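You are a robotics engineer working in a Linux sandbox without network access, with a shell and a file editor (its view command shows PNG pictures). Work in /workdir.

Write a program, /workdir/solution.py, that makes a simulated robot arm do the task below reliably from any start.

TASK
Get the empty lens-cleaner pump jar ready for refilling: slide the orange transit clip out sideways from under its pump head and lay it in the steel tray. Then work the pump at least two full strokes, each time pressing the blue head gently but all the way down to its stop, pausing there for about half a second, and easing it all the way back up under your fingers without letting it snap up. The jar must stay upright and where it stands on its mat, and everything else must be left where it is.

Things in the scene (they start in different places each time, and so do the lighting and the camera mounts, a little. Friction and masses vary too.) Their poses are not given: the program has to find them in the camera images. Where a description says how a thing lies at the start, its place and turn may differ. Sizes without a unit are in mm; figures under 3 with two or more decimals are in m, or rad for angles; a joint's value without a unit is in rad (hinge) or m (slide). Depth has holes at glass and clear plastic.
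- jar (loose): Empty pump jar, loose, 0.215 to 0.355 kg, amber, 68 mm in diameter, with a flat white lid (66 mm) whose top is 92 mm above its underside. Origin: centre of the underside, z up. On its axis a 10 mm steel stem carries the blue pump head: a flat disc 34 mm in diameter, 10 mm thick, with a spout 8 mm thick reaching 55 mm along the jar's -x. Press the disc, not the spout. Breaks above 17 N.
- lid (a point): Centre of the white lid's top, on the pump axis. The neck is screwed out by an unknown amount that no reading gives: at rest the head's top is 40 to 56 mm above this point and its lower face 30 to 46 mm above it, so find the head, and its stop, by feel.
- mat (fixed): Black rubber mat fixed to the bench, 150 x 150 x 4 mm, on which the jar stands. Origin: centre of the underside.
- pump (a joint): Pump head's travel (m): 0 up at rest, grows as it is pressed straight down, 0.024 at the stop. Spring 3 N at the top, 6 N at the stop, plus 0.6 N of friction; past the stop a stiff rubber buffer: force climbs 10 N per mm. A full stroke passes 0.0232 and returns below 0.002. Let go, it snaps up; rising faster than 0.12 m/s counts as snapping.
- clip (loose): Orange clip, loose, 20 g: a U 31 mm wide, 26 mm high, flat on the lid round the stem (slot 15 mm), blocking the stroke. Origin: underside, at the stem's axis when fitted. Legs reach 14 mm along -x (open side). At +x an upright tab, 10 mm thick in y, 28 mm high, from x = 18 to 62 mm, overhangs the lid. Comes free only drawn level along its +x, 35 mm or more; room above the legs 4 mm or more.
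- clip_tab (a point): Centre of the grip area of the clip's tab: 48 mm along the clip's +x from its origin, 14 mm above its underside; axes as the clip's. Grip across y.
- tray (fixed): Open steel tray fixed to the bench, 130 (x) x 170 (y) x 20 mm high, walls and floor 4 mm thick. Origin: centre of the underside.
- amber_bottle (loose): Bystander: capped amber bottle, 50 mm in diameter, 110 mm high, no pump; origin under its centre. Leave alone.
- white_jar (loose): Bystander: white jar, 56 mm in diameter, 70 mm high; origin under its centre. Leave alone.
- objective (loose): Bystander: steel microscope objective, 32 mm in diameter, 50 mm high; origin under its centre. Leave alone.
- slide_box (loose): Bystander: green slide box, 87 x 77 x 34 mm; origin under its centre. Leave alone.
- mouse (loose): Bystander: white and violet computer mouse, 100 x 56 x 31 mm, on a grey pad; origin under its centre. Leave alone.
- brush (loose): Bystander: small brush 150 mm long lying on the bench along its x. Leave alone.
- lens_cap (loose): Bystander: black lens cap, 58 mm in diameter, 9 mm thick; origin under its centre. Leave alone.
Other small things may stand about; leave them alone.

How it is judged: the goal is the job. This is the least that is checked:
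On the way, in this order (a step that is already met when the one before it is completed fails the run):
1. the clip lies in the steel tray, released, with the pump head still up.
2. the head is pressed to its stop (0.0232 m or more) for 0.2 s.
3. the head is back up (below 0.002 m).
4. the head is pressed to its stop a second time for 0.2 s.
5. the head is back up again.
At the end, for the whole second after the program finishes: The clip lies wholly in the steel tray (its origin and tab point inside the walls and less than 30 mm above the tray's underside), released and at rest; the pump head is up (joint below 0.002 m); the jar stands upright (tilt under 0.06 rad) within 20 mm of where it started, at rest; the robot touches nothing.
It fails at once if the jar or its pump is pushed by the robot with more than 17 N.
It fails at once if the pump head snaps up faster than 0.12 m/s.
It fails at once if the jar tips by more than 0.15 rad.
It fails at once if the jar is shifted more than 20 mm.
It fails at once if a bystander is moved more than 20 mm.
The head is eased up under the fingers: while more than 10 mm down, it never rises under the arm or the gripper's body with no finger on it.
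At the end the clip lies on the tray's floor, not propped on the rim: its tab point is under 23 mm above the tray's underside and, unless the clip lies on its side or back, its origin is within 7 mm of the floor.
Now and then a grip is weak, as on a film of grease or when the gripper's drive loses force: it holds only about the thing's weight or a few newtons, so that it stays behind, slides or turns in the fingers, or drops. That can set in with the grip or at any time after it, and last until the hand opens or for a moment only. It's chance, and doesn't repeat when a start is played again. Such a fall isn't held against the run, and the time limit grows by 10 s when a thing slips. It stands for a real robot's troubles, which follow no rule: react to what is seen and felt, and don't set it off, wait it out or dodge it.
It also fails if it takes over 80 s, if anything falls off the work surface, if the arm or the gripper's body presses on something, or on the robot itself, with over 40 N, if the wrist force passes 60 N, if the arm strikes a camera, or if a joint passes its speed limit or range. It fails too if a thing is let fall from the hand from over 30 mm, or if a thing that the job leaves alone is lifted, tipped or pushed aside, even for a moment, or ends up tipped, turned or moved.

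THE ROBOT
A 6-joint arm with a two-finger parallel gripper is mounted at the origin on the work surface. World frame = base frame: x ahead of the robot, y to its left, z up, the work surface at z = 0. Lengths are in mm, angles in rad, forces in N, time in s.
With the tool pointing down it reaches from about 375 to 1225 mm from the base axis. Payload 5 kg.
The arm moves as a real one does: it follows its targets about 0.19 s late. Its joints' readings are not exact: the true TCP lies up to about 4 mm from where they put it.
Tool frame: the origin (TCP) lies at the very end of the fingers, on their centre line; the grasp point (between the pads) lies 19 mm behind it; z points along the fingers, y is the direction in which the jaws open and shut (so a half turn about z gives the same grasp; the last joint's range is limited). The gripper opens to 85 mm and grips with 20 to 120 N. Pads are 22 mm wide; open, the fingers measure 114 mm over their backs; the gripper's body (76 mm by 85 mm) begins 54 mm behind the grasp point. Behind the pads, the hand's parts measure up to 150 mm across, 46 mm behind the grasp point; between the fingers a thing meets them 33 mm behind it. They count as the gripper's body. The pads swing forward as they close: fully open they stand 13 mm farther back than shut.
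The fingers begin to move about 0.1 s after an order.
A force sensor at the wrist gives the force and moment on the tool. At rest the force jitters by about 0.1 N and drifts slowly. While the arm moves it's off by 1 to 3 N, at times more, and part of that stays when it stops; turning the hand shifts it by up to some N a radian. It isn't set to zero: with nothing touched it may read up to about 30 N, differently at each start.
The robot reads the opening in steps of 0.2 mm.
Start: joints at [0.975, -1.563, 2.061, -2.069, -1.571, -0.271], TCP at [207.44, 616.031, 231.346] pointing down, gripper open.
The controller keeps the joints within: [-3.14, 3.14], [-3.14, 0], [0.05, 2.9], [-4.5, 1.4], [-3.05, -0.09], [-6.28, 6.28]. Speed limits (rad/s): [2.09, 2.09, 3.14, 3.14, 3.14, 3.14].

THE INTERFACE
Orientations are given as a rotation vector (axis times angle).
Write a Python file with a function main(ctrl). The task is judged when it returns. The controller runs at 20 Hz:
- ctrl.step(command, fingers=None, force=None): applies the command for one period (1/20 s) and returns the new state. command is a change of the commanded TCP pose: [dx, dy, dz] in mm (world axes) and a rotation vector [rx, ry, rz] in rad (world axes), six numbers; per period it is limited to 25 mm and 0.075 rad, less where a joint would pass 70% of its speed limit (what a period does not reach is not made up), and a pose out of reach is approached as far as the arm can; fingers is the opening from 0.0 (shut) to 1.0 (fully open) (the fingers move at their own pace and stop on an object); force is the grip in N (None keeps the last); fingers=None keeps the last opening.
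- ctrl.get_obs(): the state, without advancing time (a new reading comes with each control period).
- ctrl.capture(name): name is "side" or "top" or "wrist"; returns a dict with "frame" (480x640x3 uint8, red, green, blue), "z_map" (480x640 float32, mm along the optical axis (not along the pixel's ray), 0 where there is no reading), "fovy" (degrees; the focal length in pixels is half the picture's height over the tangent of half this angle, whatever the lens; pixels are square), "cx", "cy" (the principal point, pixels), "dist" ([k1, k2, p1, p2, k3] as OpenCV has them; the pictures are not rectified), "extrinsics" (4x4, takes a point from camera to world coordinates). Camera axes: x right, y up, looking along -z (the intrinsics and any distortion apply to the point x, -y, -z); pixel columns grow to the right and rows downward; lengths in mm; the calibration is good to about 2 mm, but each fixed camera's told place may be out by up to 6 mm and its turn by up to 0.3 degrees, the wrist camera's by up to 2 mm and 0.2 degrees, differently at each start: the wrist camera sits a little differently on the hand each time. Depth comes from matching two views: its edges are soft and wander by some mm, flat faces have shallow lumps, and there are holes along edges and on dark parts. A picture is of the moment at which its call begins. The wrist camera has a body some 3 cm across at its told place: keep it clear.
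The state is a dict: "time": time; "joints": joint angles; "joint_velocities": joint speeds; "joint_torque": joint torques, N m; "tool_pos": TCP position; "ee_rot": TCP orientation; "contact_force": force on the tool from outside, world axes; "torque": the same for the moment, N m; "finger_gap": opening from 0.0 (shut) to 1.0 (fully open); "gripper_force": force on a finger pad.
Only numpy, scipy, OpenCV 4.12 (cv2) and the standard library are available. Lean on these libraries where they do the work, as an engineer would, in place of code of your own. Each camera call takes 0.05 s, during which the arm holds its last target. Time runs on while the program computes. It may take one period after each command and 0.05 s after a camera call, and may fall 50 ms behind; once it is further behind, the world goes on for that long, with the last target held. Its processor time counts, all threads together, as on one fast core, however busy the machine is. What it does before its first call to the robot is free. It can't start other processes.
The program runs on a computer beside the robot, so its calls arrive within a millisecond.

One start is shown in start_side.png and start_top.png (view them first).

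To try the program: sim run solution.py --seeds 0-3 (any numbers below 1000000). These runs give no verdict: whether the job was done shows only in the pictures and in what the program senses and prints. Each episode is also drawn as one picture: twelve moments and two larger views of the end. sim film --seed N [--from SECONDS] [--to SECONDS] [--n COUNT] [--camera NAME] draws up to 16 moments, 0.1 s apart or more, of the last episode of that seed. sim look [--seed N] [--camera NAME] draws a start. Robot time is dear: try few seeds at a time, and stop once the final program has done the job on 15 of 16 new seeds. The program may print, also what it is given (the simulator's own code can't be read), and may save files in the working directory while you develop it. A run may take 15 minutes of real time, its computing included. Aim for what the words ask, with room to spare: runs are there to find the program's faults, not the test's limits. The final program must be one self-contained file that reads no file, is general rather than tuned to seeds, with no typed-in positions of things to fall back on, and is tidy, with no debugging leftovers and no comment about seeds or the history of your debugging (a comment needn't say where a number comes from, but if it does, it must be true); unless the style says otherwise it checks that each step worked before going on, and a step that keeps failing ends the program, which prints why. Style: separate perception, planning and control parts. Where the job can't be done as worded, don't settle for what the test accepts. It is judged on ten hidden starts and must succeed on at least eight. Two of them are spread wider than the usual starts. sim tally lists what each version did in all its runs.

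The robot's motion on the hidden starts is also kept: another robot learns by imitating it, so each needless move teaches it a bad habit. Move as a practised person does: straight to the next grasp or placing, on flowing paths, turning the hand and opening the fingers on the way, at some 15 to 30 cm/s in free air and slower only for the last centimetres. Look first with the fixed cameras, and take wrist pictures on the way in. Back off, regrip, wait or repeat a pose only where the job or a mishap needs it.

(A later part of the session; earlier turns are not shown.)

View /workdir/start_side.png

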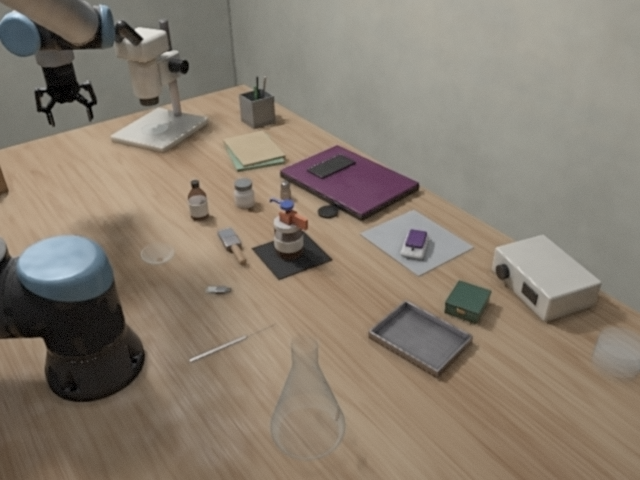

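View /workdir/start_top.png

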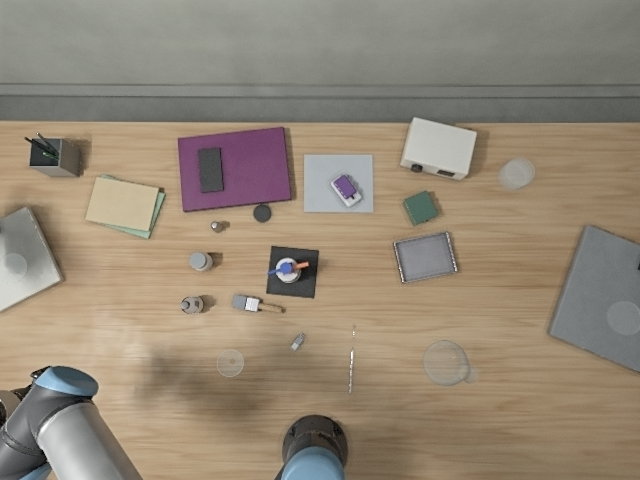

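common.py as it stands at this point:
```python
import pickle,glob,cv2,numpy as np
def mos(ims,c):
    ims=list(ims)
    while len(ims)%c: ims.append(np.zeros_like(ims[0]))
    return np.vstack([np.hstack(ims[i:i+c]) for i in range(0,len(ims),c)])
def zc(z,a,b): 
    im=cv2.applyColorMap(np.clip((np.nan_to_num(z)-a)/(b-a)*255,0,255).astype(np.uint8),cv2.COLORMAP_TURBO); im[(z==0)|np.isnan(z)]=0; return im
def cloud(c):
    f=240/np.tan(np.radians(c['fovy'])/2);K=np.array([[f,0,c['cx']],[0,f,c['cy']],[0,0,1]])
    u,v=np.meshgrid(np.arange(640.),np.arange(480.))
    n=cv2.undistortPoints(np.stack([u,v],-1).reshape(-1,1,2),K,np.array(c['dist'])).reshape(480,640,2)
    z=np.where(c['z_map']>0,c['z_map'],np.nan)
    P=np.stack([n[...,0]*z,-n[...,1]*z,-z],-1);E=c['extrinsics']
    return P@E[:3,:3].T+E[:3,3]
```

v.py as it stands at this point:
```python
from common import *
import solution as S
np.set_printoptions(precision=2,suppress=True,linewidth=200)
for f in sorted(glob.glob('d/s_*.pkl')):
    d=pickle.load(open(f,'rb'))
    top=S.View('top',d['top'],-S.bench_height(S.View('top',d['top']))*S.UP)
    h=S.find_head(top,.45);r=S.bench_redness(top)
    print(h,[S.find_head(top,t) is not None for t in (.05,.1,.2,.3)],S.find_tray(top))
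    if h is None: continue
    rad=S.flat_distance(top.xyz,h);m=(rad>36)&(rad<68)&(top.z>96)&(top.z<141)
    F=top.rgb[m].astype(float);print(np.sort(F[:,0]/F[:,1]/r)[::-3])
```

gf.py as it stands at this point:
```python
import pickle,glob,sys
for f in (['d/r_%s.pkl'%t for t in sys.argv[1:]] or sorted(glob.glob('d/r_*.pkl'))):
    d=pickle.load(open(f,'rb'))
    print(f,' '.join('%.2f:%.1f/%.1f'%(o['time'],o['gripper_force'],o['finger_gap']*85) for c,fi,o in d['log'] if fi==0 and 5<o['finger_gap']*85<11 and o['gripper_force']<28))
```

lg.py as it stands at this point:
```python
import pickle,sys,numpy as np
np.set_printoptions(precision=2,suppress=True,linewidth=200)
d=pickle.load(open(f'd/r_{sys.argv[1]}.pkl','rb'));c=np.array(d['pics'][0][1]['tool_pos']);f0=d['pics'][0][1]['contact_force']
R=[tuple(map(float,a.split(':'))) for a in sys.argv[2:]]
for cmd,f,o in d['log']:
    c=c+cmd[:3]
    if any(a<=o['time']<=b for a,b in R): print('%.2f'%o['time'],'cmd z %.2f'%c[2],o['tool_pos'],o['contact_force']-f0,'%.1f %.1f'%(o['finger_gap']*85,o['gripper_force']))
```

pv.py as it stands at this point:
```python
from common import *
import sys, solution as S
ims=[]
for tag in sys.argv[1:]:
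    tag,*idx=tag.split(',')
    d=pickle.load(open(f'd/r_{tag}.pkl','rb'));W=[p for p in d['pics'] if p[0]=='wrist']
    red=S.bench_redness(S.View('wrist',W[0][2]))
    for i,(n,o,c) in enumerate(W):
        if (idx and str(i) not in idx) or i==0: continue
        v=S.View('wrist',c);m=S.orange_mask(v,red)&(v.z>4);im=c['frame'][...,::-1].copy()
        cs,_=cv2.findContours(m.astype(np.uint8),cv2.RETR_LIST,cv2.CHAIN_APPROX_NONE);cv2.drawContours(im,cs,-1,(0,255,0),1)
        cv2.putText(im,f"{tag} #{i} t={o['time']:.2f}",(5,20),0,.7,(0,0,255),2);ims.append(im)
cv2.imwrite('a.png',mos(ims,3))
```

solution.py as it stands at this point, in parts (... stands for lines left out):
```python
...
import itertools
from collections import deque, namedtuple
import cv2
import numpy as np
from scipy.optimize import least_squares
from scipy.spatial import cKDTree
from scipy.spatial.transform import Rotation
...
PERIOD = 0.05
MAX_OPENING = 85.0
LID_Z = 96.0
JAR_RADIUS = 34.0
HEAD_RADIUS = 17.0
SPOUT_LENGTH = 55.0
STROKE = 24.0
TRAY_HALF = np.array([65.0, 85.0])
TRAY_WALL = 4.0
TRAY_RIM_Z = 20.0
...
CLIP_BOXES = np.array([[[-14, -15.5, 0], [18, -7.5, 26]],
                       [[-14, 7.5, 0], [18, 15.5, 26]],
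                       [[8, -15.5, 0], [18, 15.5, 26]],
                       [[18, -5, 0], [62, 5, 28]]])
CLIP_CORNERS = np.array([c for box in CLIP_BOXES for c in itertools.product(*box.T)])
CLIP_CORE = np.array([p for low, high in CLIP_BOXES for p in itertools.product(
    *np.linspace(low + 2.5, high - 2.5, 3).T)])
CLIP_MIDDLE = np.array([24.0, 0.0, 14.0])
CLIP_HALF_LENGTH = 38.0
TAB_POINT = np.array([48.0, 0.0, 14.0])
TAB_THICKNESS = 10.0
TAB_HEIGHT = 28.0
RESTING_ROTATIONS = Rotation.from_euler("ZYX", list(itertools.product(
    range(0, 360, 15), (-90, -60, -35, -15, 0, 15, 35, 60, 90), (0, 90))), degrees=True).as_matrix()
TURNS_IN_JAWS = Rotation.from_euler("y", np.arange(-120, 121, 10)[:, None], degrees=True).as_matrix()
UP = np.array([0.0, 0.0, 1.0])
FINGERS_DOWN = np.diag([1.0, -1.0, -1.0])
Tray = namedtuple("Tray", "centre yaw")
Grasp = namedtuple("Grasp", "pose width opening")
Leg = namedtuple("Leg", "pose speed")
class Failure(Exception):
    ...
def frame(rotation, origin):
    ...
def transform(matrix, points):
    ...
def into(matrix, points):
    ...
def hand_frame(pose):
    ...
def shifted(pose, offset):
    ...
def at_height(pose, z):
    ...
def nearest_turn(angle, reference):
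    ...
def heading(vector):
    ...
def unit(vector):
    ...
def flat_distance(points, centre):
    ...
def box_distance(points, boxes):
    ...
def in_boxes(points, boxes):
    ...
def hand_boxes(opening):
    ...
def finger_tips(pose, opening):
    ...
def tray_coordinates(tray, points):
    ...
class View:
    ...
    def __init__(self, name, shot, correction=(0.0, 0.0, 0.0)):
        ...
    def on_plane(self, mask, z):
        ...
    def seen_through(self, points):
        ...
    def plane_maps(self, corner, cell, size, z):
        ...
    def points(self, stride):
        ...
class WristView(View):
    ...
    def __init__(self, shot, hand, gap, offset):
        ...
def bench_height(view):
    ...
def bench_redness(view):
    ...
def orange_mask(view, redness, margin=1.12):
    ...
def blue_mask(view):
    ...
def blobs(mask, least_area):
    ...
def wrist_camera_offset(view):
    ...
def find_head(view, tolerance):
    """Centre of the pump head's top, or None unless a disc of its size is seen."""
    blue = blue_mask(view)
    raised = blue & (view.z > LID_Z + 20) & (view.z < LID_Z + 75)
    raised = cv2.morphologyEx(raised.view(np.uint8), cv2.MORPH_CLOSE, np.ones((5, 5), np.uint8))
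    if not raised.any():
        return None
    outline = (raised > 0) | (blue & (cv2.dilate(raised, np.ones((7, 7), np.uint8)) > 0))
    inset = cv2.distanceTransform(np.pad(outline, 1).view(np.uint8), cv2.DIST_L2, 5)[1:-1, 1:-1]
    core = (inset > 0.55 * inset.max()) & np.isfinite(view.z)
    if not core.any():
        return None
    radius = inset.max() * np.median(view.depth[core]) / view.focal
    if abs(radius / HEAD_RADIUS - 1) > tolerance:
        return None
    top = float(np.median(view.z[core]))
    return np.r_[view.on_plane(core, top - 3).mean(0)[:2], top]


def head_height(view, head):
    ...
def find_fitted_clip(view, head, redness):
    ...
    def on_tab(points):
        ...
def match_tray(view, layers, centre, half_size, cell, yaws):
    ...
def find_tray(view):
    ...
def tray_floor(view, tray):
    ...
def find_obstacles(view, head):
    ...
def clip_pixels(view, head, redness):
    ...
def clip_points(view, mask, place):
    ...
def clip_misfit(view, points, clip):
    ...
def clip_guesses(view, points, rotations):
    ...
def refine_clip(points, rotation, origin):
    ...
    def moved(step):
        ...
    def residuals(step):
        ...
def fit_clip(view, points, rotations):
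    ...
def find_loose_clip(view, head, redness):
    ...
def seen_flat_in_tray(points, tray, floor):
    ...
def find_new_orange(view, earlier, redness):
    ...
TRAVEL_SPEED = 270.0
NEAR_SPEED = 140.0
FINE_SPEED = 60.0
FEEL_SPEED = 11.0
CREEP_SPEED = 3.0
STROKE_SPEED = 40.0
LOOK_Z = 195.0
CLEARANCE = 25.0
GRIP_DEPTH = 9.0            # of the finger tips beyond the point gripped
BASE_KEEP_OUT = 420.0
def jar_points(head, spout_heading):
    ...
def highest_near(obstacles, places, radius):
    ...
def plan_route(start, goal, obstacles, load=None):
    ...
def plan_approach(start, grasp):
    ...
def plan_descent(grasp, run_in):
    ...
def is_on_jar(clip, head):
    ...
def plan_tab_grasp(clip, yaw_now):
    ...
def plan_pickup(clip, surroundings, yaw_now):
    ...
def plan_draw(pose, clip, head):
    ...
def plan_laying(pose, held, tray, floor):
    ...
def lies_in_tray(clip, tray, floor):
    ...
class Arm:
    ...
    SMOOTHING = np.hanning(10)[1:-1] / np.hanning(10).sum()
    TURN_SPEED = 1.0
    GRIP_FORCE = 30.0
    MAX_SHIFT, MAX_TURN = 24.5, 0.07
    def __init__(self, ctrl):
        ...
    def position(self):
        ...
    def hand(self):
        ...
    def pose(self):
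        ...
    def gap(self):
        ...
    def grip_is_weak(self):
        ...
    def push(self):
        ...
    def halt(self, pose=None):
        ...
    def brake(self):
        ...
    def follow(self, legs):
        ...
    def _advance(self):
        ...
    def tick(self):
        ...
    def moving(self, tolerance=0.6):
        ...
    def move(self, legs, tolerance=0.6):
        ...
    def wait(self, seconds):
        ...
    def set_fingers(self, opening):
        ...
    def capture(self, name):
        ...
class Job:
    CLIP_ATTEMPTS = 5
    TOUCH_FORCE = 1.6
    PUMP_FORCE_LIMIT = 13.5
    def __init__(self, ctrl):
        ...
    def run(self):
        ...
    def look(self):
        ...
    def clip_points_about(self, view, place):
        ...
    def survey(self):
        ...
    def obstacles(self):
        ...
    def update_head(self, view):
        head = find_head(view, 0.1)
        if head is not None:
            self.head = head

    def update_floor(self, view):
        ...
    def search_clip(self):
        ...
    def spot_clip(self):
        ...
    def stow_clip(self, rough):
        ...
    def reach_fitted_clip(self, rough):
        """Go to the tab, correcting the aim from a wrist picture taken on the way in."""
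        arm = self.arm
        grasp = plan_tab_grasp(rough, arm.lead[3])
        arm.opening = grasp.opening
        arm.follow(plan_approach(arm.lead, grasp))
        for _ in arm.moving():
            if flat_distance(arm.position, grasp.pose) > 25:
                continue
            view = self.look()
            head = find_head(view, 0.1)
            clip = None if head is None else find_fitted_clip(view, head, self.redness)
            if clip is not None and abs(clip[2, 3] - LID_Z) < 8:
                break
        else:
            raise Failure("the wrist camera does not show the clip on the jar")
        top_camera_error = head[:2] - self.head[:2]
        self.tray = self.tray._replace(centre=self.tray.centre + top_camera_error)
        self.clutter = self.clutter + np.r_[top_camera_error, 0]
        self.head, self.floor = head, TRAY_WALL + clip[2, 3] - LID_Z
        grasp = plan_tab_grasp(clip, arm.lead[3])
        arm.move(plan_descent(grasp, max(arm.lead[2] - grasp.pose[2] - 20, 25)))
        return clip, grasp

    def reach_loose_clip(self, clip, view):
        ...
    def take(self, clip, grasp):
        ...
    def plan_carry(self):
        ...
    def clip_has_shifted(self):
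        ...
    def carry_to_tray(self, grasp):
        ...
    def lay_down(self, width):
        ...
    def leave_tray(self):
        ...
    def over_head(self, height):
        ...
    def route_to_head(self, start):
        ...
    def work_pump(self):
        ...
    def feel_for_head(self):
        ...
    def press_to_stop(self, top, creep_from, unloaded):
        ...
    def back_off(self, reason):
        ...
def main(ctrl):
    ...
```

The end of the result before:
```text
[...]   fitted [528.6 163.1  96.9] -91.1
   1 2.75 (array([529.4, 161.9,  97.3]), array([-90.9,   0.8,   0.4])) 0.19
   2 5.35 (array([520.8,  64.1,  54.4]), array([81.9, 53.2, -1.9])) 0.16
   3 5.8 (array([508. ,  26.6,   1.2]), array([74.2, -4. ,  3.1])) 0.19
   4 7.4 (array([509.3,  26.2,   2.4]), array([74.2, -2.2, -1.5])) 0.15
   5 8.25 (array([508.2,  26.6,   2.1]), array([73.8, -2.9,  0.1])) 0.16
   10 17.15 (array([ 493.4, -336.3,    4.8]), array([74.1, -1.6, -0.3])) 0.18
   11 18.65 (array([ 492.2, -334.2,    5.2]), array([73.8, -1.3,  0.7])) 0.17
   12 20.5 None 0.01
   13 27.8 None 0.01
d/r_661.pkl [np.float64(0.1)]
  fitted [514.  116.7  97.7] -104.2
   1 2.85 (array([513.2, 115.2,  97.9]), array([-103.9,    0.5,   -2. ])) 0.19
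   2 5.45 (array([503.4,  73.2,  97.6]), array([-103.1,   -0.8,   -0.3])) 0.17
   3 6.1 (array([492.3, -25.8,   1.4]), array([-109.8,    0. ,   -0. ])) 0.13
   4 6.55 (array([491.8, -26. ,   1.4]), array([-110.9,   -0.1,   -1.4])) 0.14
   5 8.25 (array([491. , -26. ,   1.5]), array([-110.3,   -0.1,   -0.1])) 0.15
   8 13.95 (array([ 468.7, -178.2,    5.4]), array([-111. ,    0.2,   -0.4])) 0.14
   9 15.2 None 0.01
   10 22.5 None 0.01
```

```bash
cd /workdir; cat > v.py <<'E'
from common import *
import re,types
src=open('solution.py').read().replace("    if abs(radius / HEAD_RADIUS - 1) > tolerance:","    print('r %.1f'%radius,end=' ');M.append(outline)\n    if abs(radius / HEAD_RADIUS - 1) > tolerance:")
S=types.ModuleType('S');S.M=[];exec(src,S.__dict__)
for f in sorted(glob.glob('d/r_*.pkl')):
    d=pickle.load(open(f,'rb'))
    for n,o,c in d['pics']:
        if n=='wrist' and o['time']>0:
            h=S.find_head(S.View(n,c),.5)
            if h is not None: print('t%.1f'%o['time'],h.round(1),end=' | ')
    print()
E
python3 v.py
```

```text
r 15.7 t2.9 [566.2 108.4 136.6] | r 15.6 t5.5 [566.2 108.3 136.3] | r 16.1 t14.8 [566.  109.8 136.6] | r 11.0 t22.1 [567.1 114.  136.6] | 
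r 15.2 t2.6 [535.1 174.9 148.6] | r 15.3 t2.8 [534.9 174.9 148.5] | r 13.4 t5.3 [534.1 172.7 148.4] | r 15.8 t9.8 [534.5 175.4 148.7] | r 11.0 t16.9 [535.8 178.7 148.7] | 
r 15.4 t2.5 [494.7 211.6 145.2] | r 14.5 t5.1 [495.5 210.  145.3] | r 16.0 t9.8 [494.8 211.8 145.3] | 
r 15.6 t3.2 [580.6   3.9 139.7] | r 15.0 t5.8 [579.7   4.  139.8] | r 15.8 t10.2 [580.4   6.1 139.8] | 
r 15.7 t2.9 [558.1 139.9 145.9] | r 14.4 t5.4 [558.2 138.4 145.7] | r 16.0 t10.3 [557.9 140.2 145.9] | 
r 15.7 t3.5 [585.  -68.9 148.6] | r 13.6 t6.2 [584.6 -70.5 148.7] | r 15.8 t10.7 [585.  -68.1 148.7] | r 12.2 t17.9 [586.2 -65.2 148.8] | 
r 15.6 t2.8 [528.6 163.1 149.4] | r 13.6 t5.3 [528.3 160.9 149.3] | r 11.8 t5.8 [528.3 159.3 149.3] | r 16.0 t7.4 [527.9 163.9 149.4] | r 4.6 r 12.0 t27.8 [525.3 161.2 149.5] | 
r 15.4 t2.9 [514.  116.7 148.5] | r 13.8 t5.5 [513.6 114.9 148.5] | r 16.0 t15.2 [513.6 117.  148.6] | r 12.2 t22.5 [514.3 119.7 148.5] |
```

```bash
cd /workdir; sed -i 's/find_head(view, 0.1)/find_head(view, 0.15)/' solution.py; rm d/r_*; 
r(){ echo "== $1"; echo $1 > mode.txt; sim run dev.py --seeds $2 | grep -v -e '^  printed' -e ' run$' | cut -c1-170; }
r "drop 0.3 25 0.9" 8; r "drop 58 10.15 0.25" 9; r "drop 190 25 0.2" 10
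```

```text
== drop 0.3 25 0.9
seed 8: ran (19.3 s)
  peaks (forces smoothed over 0.04 s; joint_speed as a share of its limit): {'wrist_N': 10.32, 'joint_speed': 0.28}
    0.00 survey (array([516.2, 133.6, 139.3]), Tray(centre=array([ 485., -165.]), yaw=np.float64(0.10471975511965978)), 1.0)
    4.00 reach_fitted_clip (array([517.2, 133. , 141.4]), array([504.47,  86.72, 102.2 ,   1.3 ,   0.  ,   0.  ]))
    the grip is weak: gripping again
    6.45 take True
    6.90 clip_has_shifted False
    7.65 clip_has_shifted False
    7.90 clip_has_shifted False
    9.10 lay_down True
    9.65 leave_tray True
    10.80 update_head [517.  134.5 141.3]
    11.90 feel_for_head (np.float64(141.47064160319985), 4.057269354100967)
    13.55 press_to_stop 116.42351517931068
    16.35 press_to_stop 116.45209273935912
    done: the clip is in the tray and the pump has made two full strokes
    tag 3786
seed 8 drawn, picture: /workdir/pics/film_20_8.png
== drop 58 10.15 0.25
seed 9: ran (24.05 s)
  peaks (forces smoothed over 0.04 s; joint_speed as a share of its limit): {'wrist_N': 10.38, 'joint_speed': 0.32}
    0.00 survey (array([521.8,  86.4, 137. ]), Tray(centre=array([ 515., -307.]), yaw=np.float64(-0.15707963267948966)), 2.5)
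    4.20 reach_fitted_clip (array([516.7,  78.8, 137.4]), array([546.87,  41.56, 101.93,   2.25,   0.  ,   0.  ]))
    5.15 take True
    5.65 clip_has_shifted False
    the clip is not where it should be: looking for it
    7.70 update_head [516.7  78.8 137.4]
    7.70 search_clip (array([561.6, -32.4,   1.3]), array([ 0.72, -0.69, -0.01]), array([0.03, 0.02, 1.  ]))
    10.30 reach_loose_clip Grasp(pose=array([593.98036594, -62.41357401,   5.76757702,   2.38188881,
             0.        ,   0.        ]), width=np.float64(10.0), opening=np.float64(34.0))
    11.05 take True
    11.35 clip_has_shifted False
    12.00 clip_has_shifted False
    12.25 clip_has_shifted False
    13.50 lay_down True
    14.05 leave_tray True
    15.50 update_head [516.4  80.8 137.5]
    16.60 feel_for_head (np.float64(137.60775331133146), -3.30669091278782)
    18.30 press_to_stop 112.39873663640712
    21.10 press_to_stop 112.44627797647996
    done: the clip is in the tray and the pump has made two full strokes
    tag -3300
seed 9 drawn, picture: /workdir/pics/film_21_9.png
== drop 190 25 0.2
seed 10: ran (18.4 s)
  peaks (forces smoothed over 0.04 s; joint_speed as a share of its limit): {'wrist_N': 34.24, 'joint_speed': 0.27}
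    0.00 survey (array([583.7,   2.9, 142.2]), Tray(centre=array([ 525., -208.]), yaw=np.float64(-0.2617993877991494)), 0.4)
    4.60 reach_fitted_clip (array([582.3,  -3.5, 142.7]), array([585.38, -51.42, 101.09,   1.63,   0.  ,   0.  ]))
    the grip is weak: gripping again
    6.50 take True
    6.95 clip_has_shifted False
    7.65 clip_has_shifted False
    8.45 lay_down True
    9.00 leave_tray True
    9.90 update_head [582.5  -3.5 142.6]
    10.85 feel_for_head (np.float64(144.30786837204226), 4.352393132676832)
    12.65 press_to_stop 118.84218586753933
    15.50 press_to_stop 118.78005284812585
    done: the clip is in the tray and the pump has made two full strokes
    tag 4522
seed 10 drawn, picture: /workdir/pics/film_22_10.png
```

```bash
cd /workdir; python3 gf.py; python3 lg.py 4522 4.9:6.5 7.6:8.6; python3 lg.py 3786 11.7:12 13:13.9 15.4:16.7; python3 pv.py 4522
```

View /workdir/a.png

```text
d/r_-3300.pkl 6.05:0.0/10.1 6.10:0.0/10.1 14.35:0.0/7.3
d/r_3786.pkl 9.95:0.0/7.3
d/r_4522.pkl 5.20:21.5/9.6 5.25:5.6/9.9 5.30:4.0/9.9 5.35:3.7/9.9 5.40:3.7/9.9 5.45:3.7/9.9 5.50:3.7/9.9 5.55:3.7/9.9 9.30:0.0/7.3
4.90 cmd z 101.09 [585.41 -51.42 101.13] [-0.24 -0.53 -0.01] 13.8 0.0
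4.95 cmd z 101.09 [585.44 -51.44 101.18] [-0.6  -0.27  2.25] 9.2 34.4
5.00 cmd z 101.09 [585.44 -51.44 101.19] [-0.64 -0.28  1.57] 9.2 34.4
5.05 cmd z 101.09 [585.47 -51.43 101.19] [-0.6  -0.32  1.51] 9.2 34.4
5.10 cmd z 101.10 [585.45 -51.44 101.18] [-0.65 -0.14  1.47] 9.2 34.4
5.15 cmd z 101.11 [585.44 -51.51 101.17] [-0.29 -0.31  0.21] 9.2 34.2
5.20 cmd z 101.14 [585.43 -51.68 101.16] [-0.37 -0.08 -0.16] 9.6 21.5
5.25 cmd z 101.19 [585.44 -52.17 101.14] [-0.32 -0.09 -0.04] 9.9 5.6
5.30 cmd z 101.14 [585.49 -53.04 101.16] [ 0.02 -0.99 -0.06] 9.9 4.0
5.35 cmd z 101.13 [585.55 -53.49 101.17] [ 0.01 -0.87 -0.23] 9.9 3.7
5.40 cmd z 101.12 [585.54 -53.25 101.18] [ 0.19 -0.56 -0.23] 9.9 3.7
5.45 cmd z 101.11 [585.51 -52.91 101.16] [ 0.08 -0.53 -0.27] 9.9 3.7
5.50 cmd z 101.10 [585.49 -52.6  101.17] [ 0.16 -0.35 -0.06] 9.9 3.7
5.55 cmd z 101.09 [585.44 -52.28 101.12] [-0.14 -0.44 -0.06] 9.9 3.7
5.60 cmd z 101.09 [585.41 -52.05 101.13] [-0.09 -0.38  0.22] 9.9 3.7
5.65 cmd z 101.09 [585.43 -51.86 101.15] [-0.09 -0.48  0.14] 9.9 3.7
5.70 cmd z 101.09 [585.42 -51.69 101.13] [-0.15 -0.38  0.01] 15.8 0.0
5.75 cmd z 101.09 [585.41 -51.6  101.11] [-0.09 -0.41 -0.02] 17.9 0.0
5.80 cmd z 101.09 [585.4  -51.5  101.12] [-0.22 -0.5  -0.01] 18.1 0.0
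5.85 cmd z 101.09 [585.41 -51.5  101.12] [-0.14 -0.49 -0.09] 12.0 0.0
5.90 cmd z 101.09 [585.46 -51.49 101.17] [-0.67 -0.03  1.53] 9.2 35.6
5.95 cmd z 101.09 [585.45 -51.47 101.17] [-0.52 -0.68  1.41] 9.2 35.6
6.00 cmd z 101.09 [585.46 -51.46 101.19] [-0.51 -0.65  1.4 ] 9.2 35.6
6.05 cmd z 101.10 [585.43 -51.47 101.16] [-0.47 -0.55  1.29] 9.2 35.6
6.10 cmd z 101.11 [585.45 -51.58 101.19] [-0.6  -0.04  1.3 ] 9.2 35.6
6.15 cmd z 101.14 [585.46 -51.74 101.18] [-0.26  0.12  1.19] 9.2 35.6
6.20 cmd z 101.19 [585.5  -52.19 101.19] [-0.42  0.09  0.88] 9.2 35.6
6.25 cmd z 101.24 [585.52 -53.04 101.2 ] [0.1  0.2  0.65] 9.2 35.6
6.30 cmd z 101.30 [585.6  -54.38 101.2 ] [-0.23 -0.02 -0.02] 9.2 35.5
6.35 cmd z 101.36 [585.7  -56.16 101.24] [ 0.14  0.09 -0.49] 9.2 35.5
6.40 cmd z 101.42 [585.85 -58.37 101.27] [-0.18 -0.19 -0.38] 9.2 35.4
6.45 cmd z 101.48 [585.99 -60.82 101.26] [-0.18 -0.36  0.28] 9.2 35.4
6.50 cmd z 101.54 [586.17 -63.52 101.34] [-0.17 -0.28 -0.12] 9.2 35.4
7.60 cmd z 43.30 [ 539.94 -212.29   62.81] [-0.27 -1.16  0.8 ] 9.2 35.4
7.65 cmd z 36.97 [ 535.71 -220.19   57.66] [ 0.35 -1.96  0.07] 9.2 35.4
7.75 cmd z 26.55 [ 529.85 -230.73   47.12] [-0.33 -2.2   0.38] 9.2 35.4
7.80 cmd z 23.11 [ 528.22 -233.65   42.14] [-0.08 -0.72  0.62] 9.2 35.4
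7.85 cmd z 20.54 [ 527.15 -235.59   36.78] [-0.05 -1.01 -0.07] 9.2 35.4
7.90 cmd z 18.35 [ 526.38 -236.69   31.78] [-0.51 -1.18 -0.88] 15.1 0.0
7.95 cmd z 16.16 [ 525.91 -237.37   27.56] [-0.76 -1.38  0.09] 22.5 0.0
8.00 cmd z 13.94 [ 525.63 -237.82   24.09] [-0.39 -1.34 -0.28] 25.0 0.0
8.05 cmd z 12.00 [ 525.47 -238.03   21.03] [ 0.02 -0.92 -0.34] 25.0 0.0
8.10 cmd z 10.63 [ 525.39 -238.22   18.33] [-0.11  0.09  0.32] 19.1 0.0
8.15 cmd z 9.82 [ 525.35 -238.31   16.  ] [-0.21  0.5  -0.2 ] 11.7 0.0
8.20 cmd z 9.43 [ 525.54 -238.61   14.4 ] [-12.71   5.11  31.91] 9.2 35.0
8.25 cmd z 14.80 [ 525.58 -238.95   13.21] [-14.06   2.66  33.43] 9.2 36.7
8.30 cmd z 14.80 [ 525.56 -239.04   12.85] [-8.91  2.06 25.02] 9.2 35.9
8.35 cmd z 14.80 [ 525.4  -238.67   13.  ] [-0.15 -0.38  0.09] 15.1 0.0
8.40 cmd z 14.80 [ 525.25 -238.49   13.41] [-0.21 -0.24  0.26] 22.5 0.0
8.45 cmd z 14.80 [ 525.28 -238.48   13.9 ] [ 0.03 -0.53  0.04] 27.6 0.0
8.50 cmd z 14.98 [ 525.26 -238.45   14.24] [ 0.18 -0.56 -0.01] 28.0 0.0
8.55 cmd z 15.81 [ 525.27 -238.43   14.48] [-0.01 -0.45 -0.09] 28.0 0.0
8.60 cmd z 17.80 [ 525.25 -238.45   14.78] [-0.13 -0.45  0.11] 28.0 0.0
11.70 cmd z 141.11 [516.96 134.42 143.22] [ 0.16 -0.21  0.15] 0.0 0.0
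11.75 cmd z 140.56 [516.97 134.42 142.63] [0.34 0.07 0.32] 0.0 0.0
11.80 cmd z 140.01 [516.97 134.43 142.03] [ 0.19 -0.26  0.34] 0.0 0.0
11.85 cmd z 139.46 [516.97 134.44 141.47] [0.21 0.01 0.3 ] 0.0 0.0
11.90 cmd z 138.91 [517.07 134.44 141.  ] [-0.94 -0.07  3.85] 0.0 1.7
11.95 cmd z 138.32 [517.12 134.43 140.51] [-0.71  0.01  3.72] 0.0 1.8
12.00 cmd z 137.60 [517.12 134.45 139.97] [-0.89  0.25  3.78] 0.0 1.8
13.00 cmd z 116.71 [517.23 134.43 117.69] [-1.72  0.03  6.23] 0.0 3.2
13.05 cmd z 116.56 [517.23 134.42 117.48] [-1.7  -0.02  6.26] 0.0 3.2
13.10 cmd z 116.41 [517.22 134.45 117.29] [-1.82  0.2   6.32] 0.0 3.2
13.15 cmd z 116.26 [517.22 134.44 117.11] [-1.96  0.21  7.58] 0.0 3.7
13.20 cmd z 116.11 [517.28 134.43 117.02] [-2.46  0.27  8.34] 0.0 4.2
13.25 cmd z 116.42 [517.33 134.42 116.91] [-2.62  0.25  9.38] 0.0 4.7
13.30 cmd z 116.42 [517.36 134.43 116.84] [-2.64  0.31 10.  ] 0.0 5.0
13.35 cmd z 116.42 [517.37 134.44 116.83] [-2.76  0.21  9.86] 0.0 5.0
13.40 cmd z 116.42 [517.4  134.41 116.87] [-2.77  0.16  9.88] 0.0 4.9
13.45 cmd z 116.42 [517.39 134.43 116.87] [-2.69  0.12  9.79] 0.0 4.9
13.50 cmd z 116.42 [517.4  134.43 116.89] [-2.75  0.21  9.75] 0.0 4.9
13.55 cmd z 116.42 [517.39 134.43 116.89] [-2.67  0.23  9.63] 0.0 4.9
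13.60 cmd z 116.48 [517.41 134.45 116.9 ] [-2.71  0.12  9.73] 0.0 4.9
13.65 cmd z 116.71 [517.37 134.43 116.87] [-2.74  0.2   9.63] 0.0 4.8
13.70 cmd z 117.28 [517.4  134.42 116.92] [-2.64  0.19  9.25] 0.0 4.7
13.75 cmd z 118.28 [517.33 134.43 117.04] [-2.45  0.22  8.24] 0.0 4.2
13.80 cmd z 119.71 [517.22 134.44 117.27] [-1.39  0.35  5.22] 0.0 2.6
13.85 cmd z 121.48 [517.16 134.44 117.76] [-1.54  0.14  5.11] 0.0 2.5
13.90 cmd z 123.42 [517.12 134.46 118.61] [-1.22  0.38  4.63] 0.0 2.4
15.40 cmd z 122.48 [517.21 134.46 129.81] [-1.49  0.67  4.71] 0.0 2.5
15.45 cmd z 120.72 [517.21 134.45 127.85] [-1.73  0.41  5.76] 0.0 2.7
15.50 cmd z 119.26 [517.23 134.45 125.93] [-1.32  0.32  6.28] 0.0 2.8
15.55 cmd z 118.21 [517.2  134.45 124.06] [-1.43  0.72  6.18] 0.0 2.9
15.60 cmd z 117.55 [517.21 134.43 122.39] [-1.5   0.34  5.91] 0.0 3.0
15.65 cmd z 117.19 [517.21 134.43 120.95] [-1.09  0.53  6.12] 0.0 3.0
15.70 cmd z 116.99 [517.18 134.46 119.81] [-1.31 -0.04  6.21] 0.0 3.1
15.75 cmd z 116.84 [517.21 134.44 118.94] [-1.28 -0.07  5.99] 0.0 3.1
15.80 cmd z 116.69 [517.2  134.44 118.29] [-1.48 -0.05  6.35] 0.0 3.2
15.85 cmd z 116.54 [517.23 134.44 117.86] [-1.47 -0.24  6.45] 0.0 3.2
15.90 cmd z 116.39 [517.22 134.45 117.51] [-1.46  0.01  6.58] 0.0 3.2
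15.95 cmd z 116.24 [517.21 134.47 117.22] [-1.54  0.12  6.55] 0.0 3.2
16.00 cmd z 116.09 [517.25 134.44 117.05] [-1.93  0.25  7.94] 0.0 4.0
16.05 cmd z 116.45 [517.3  134.44 116.92] [-2.39  0.28  9.17] 0.0 4.6
16.10 cmd z 116.45 [517.35 134.44 116.86] [-2.63  0.35  9.75] 0.0 4.9
16.15 cmd z 116.45 [517.38 134.45 116.86] [-2.62  0.21  9.74] 0.0 4.9
16.20 cmd z 116.45 [517.39 134.42 116.87] [-2.57  0.23  9.64] 0.0 4.8
16.25 cmd z 116.45 [517.37 134.44 116.86] [-2.61  0.18  9.69] 0.0 4.8
16.30 cmd z 116.45 [517.36 134.44 116.88] [-2.65  0.2   9.51] 0.0 4.7
16.35 cmd z 116.45 [517.37 134.44 116.89] [-2.56  0.19  9.53] 0.0 4.7
16.40 cmd z 116.50 [517.36 134.44 116.88] [-2.55  0.13  9.48] 0.0 4.7
16.45 cmd z 116.74 [517.39 134.42 116.9 ] [-2.52  0.19  9.4 ] 0.0 4.7
16.50 cmd z 117.31 [517.35 134.45 116.92] [-2.46  0.26  9.01] 0.0 4.5
16.55 cmd z 118.31 [517.33 134.45 117.05] [-2.28  0.15  7.92] 0.0 4.0
16.60 cmd z 119.74 [517.22 134.44 117.28] [-1.52  0.03  5.1 ] 0.0 2.5
16.65 cmd z 121.50 [517.17 134.44 117.78] [-1.35  0.23  4.41] 0.0 2.5
16.70 cmd z 123.45 [517.14 134.44 118.64] [-1.31  0.43  4.6 ] 0.0 2.4
```

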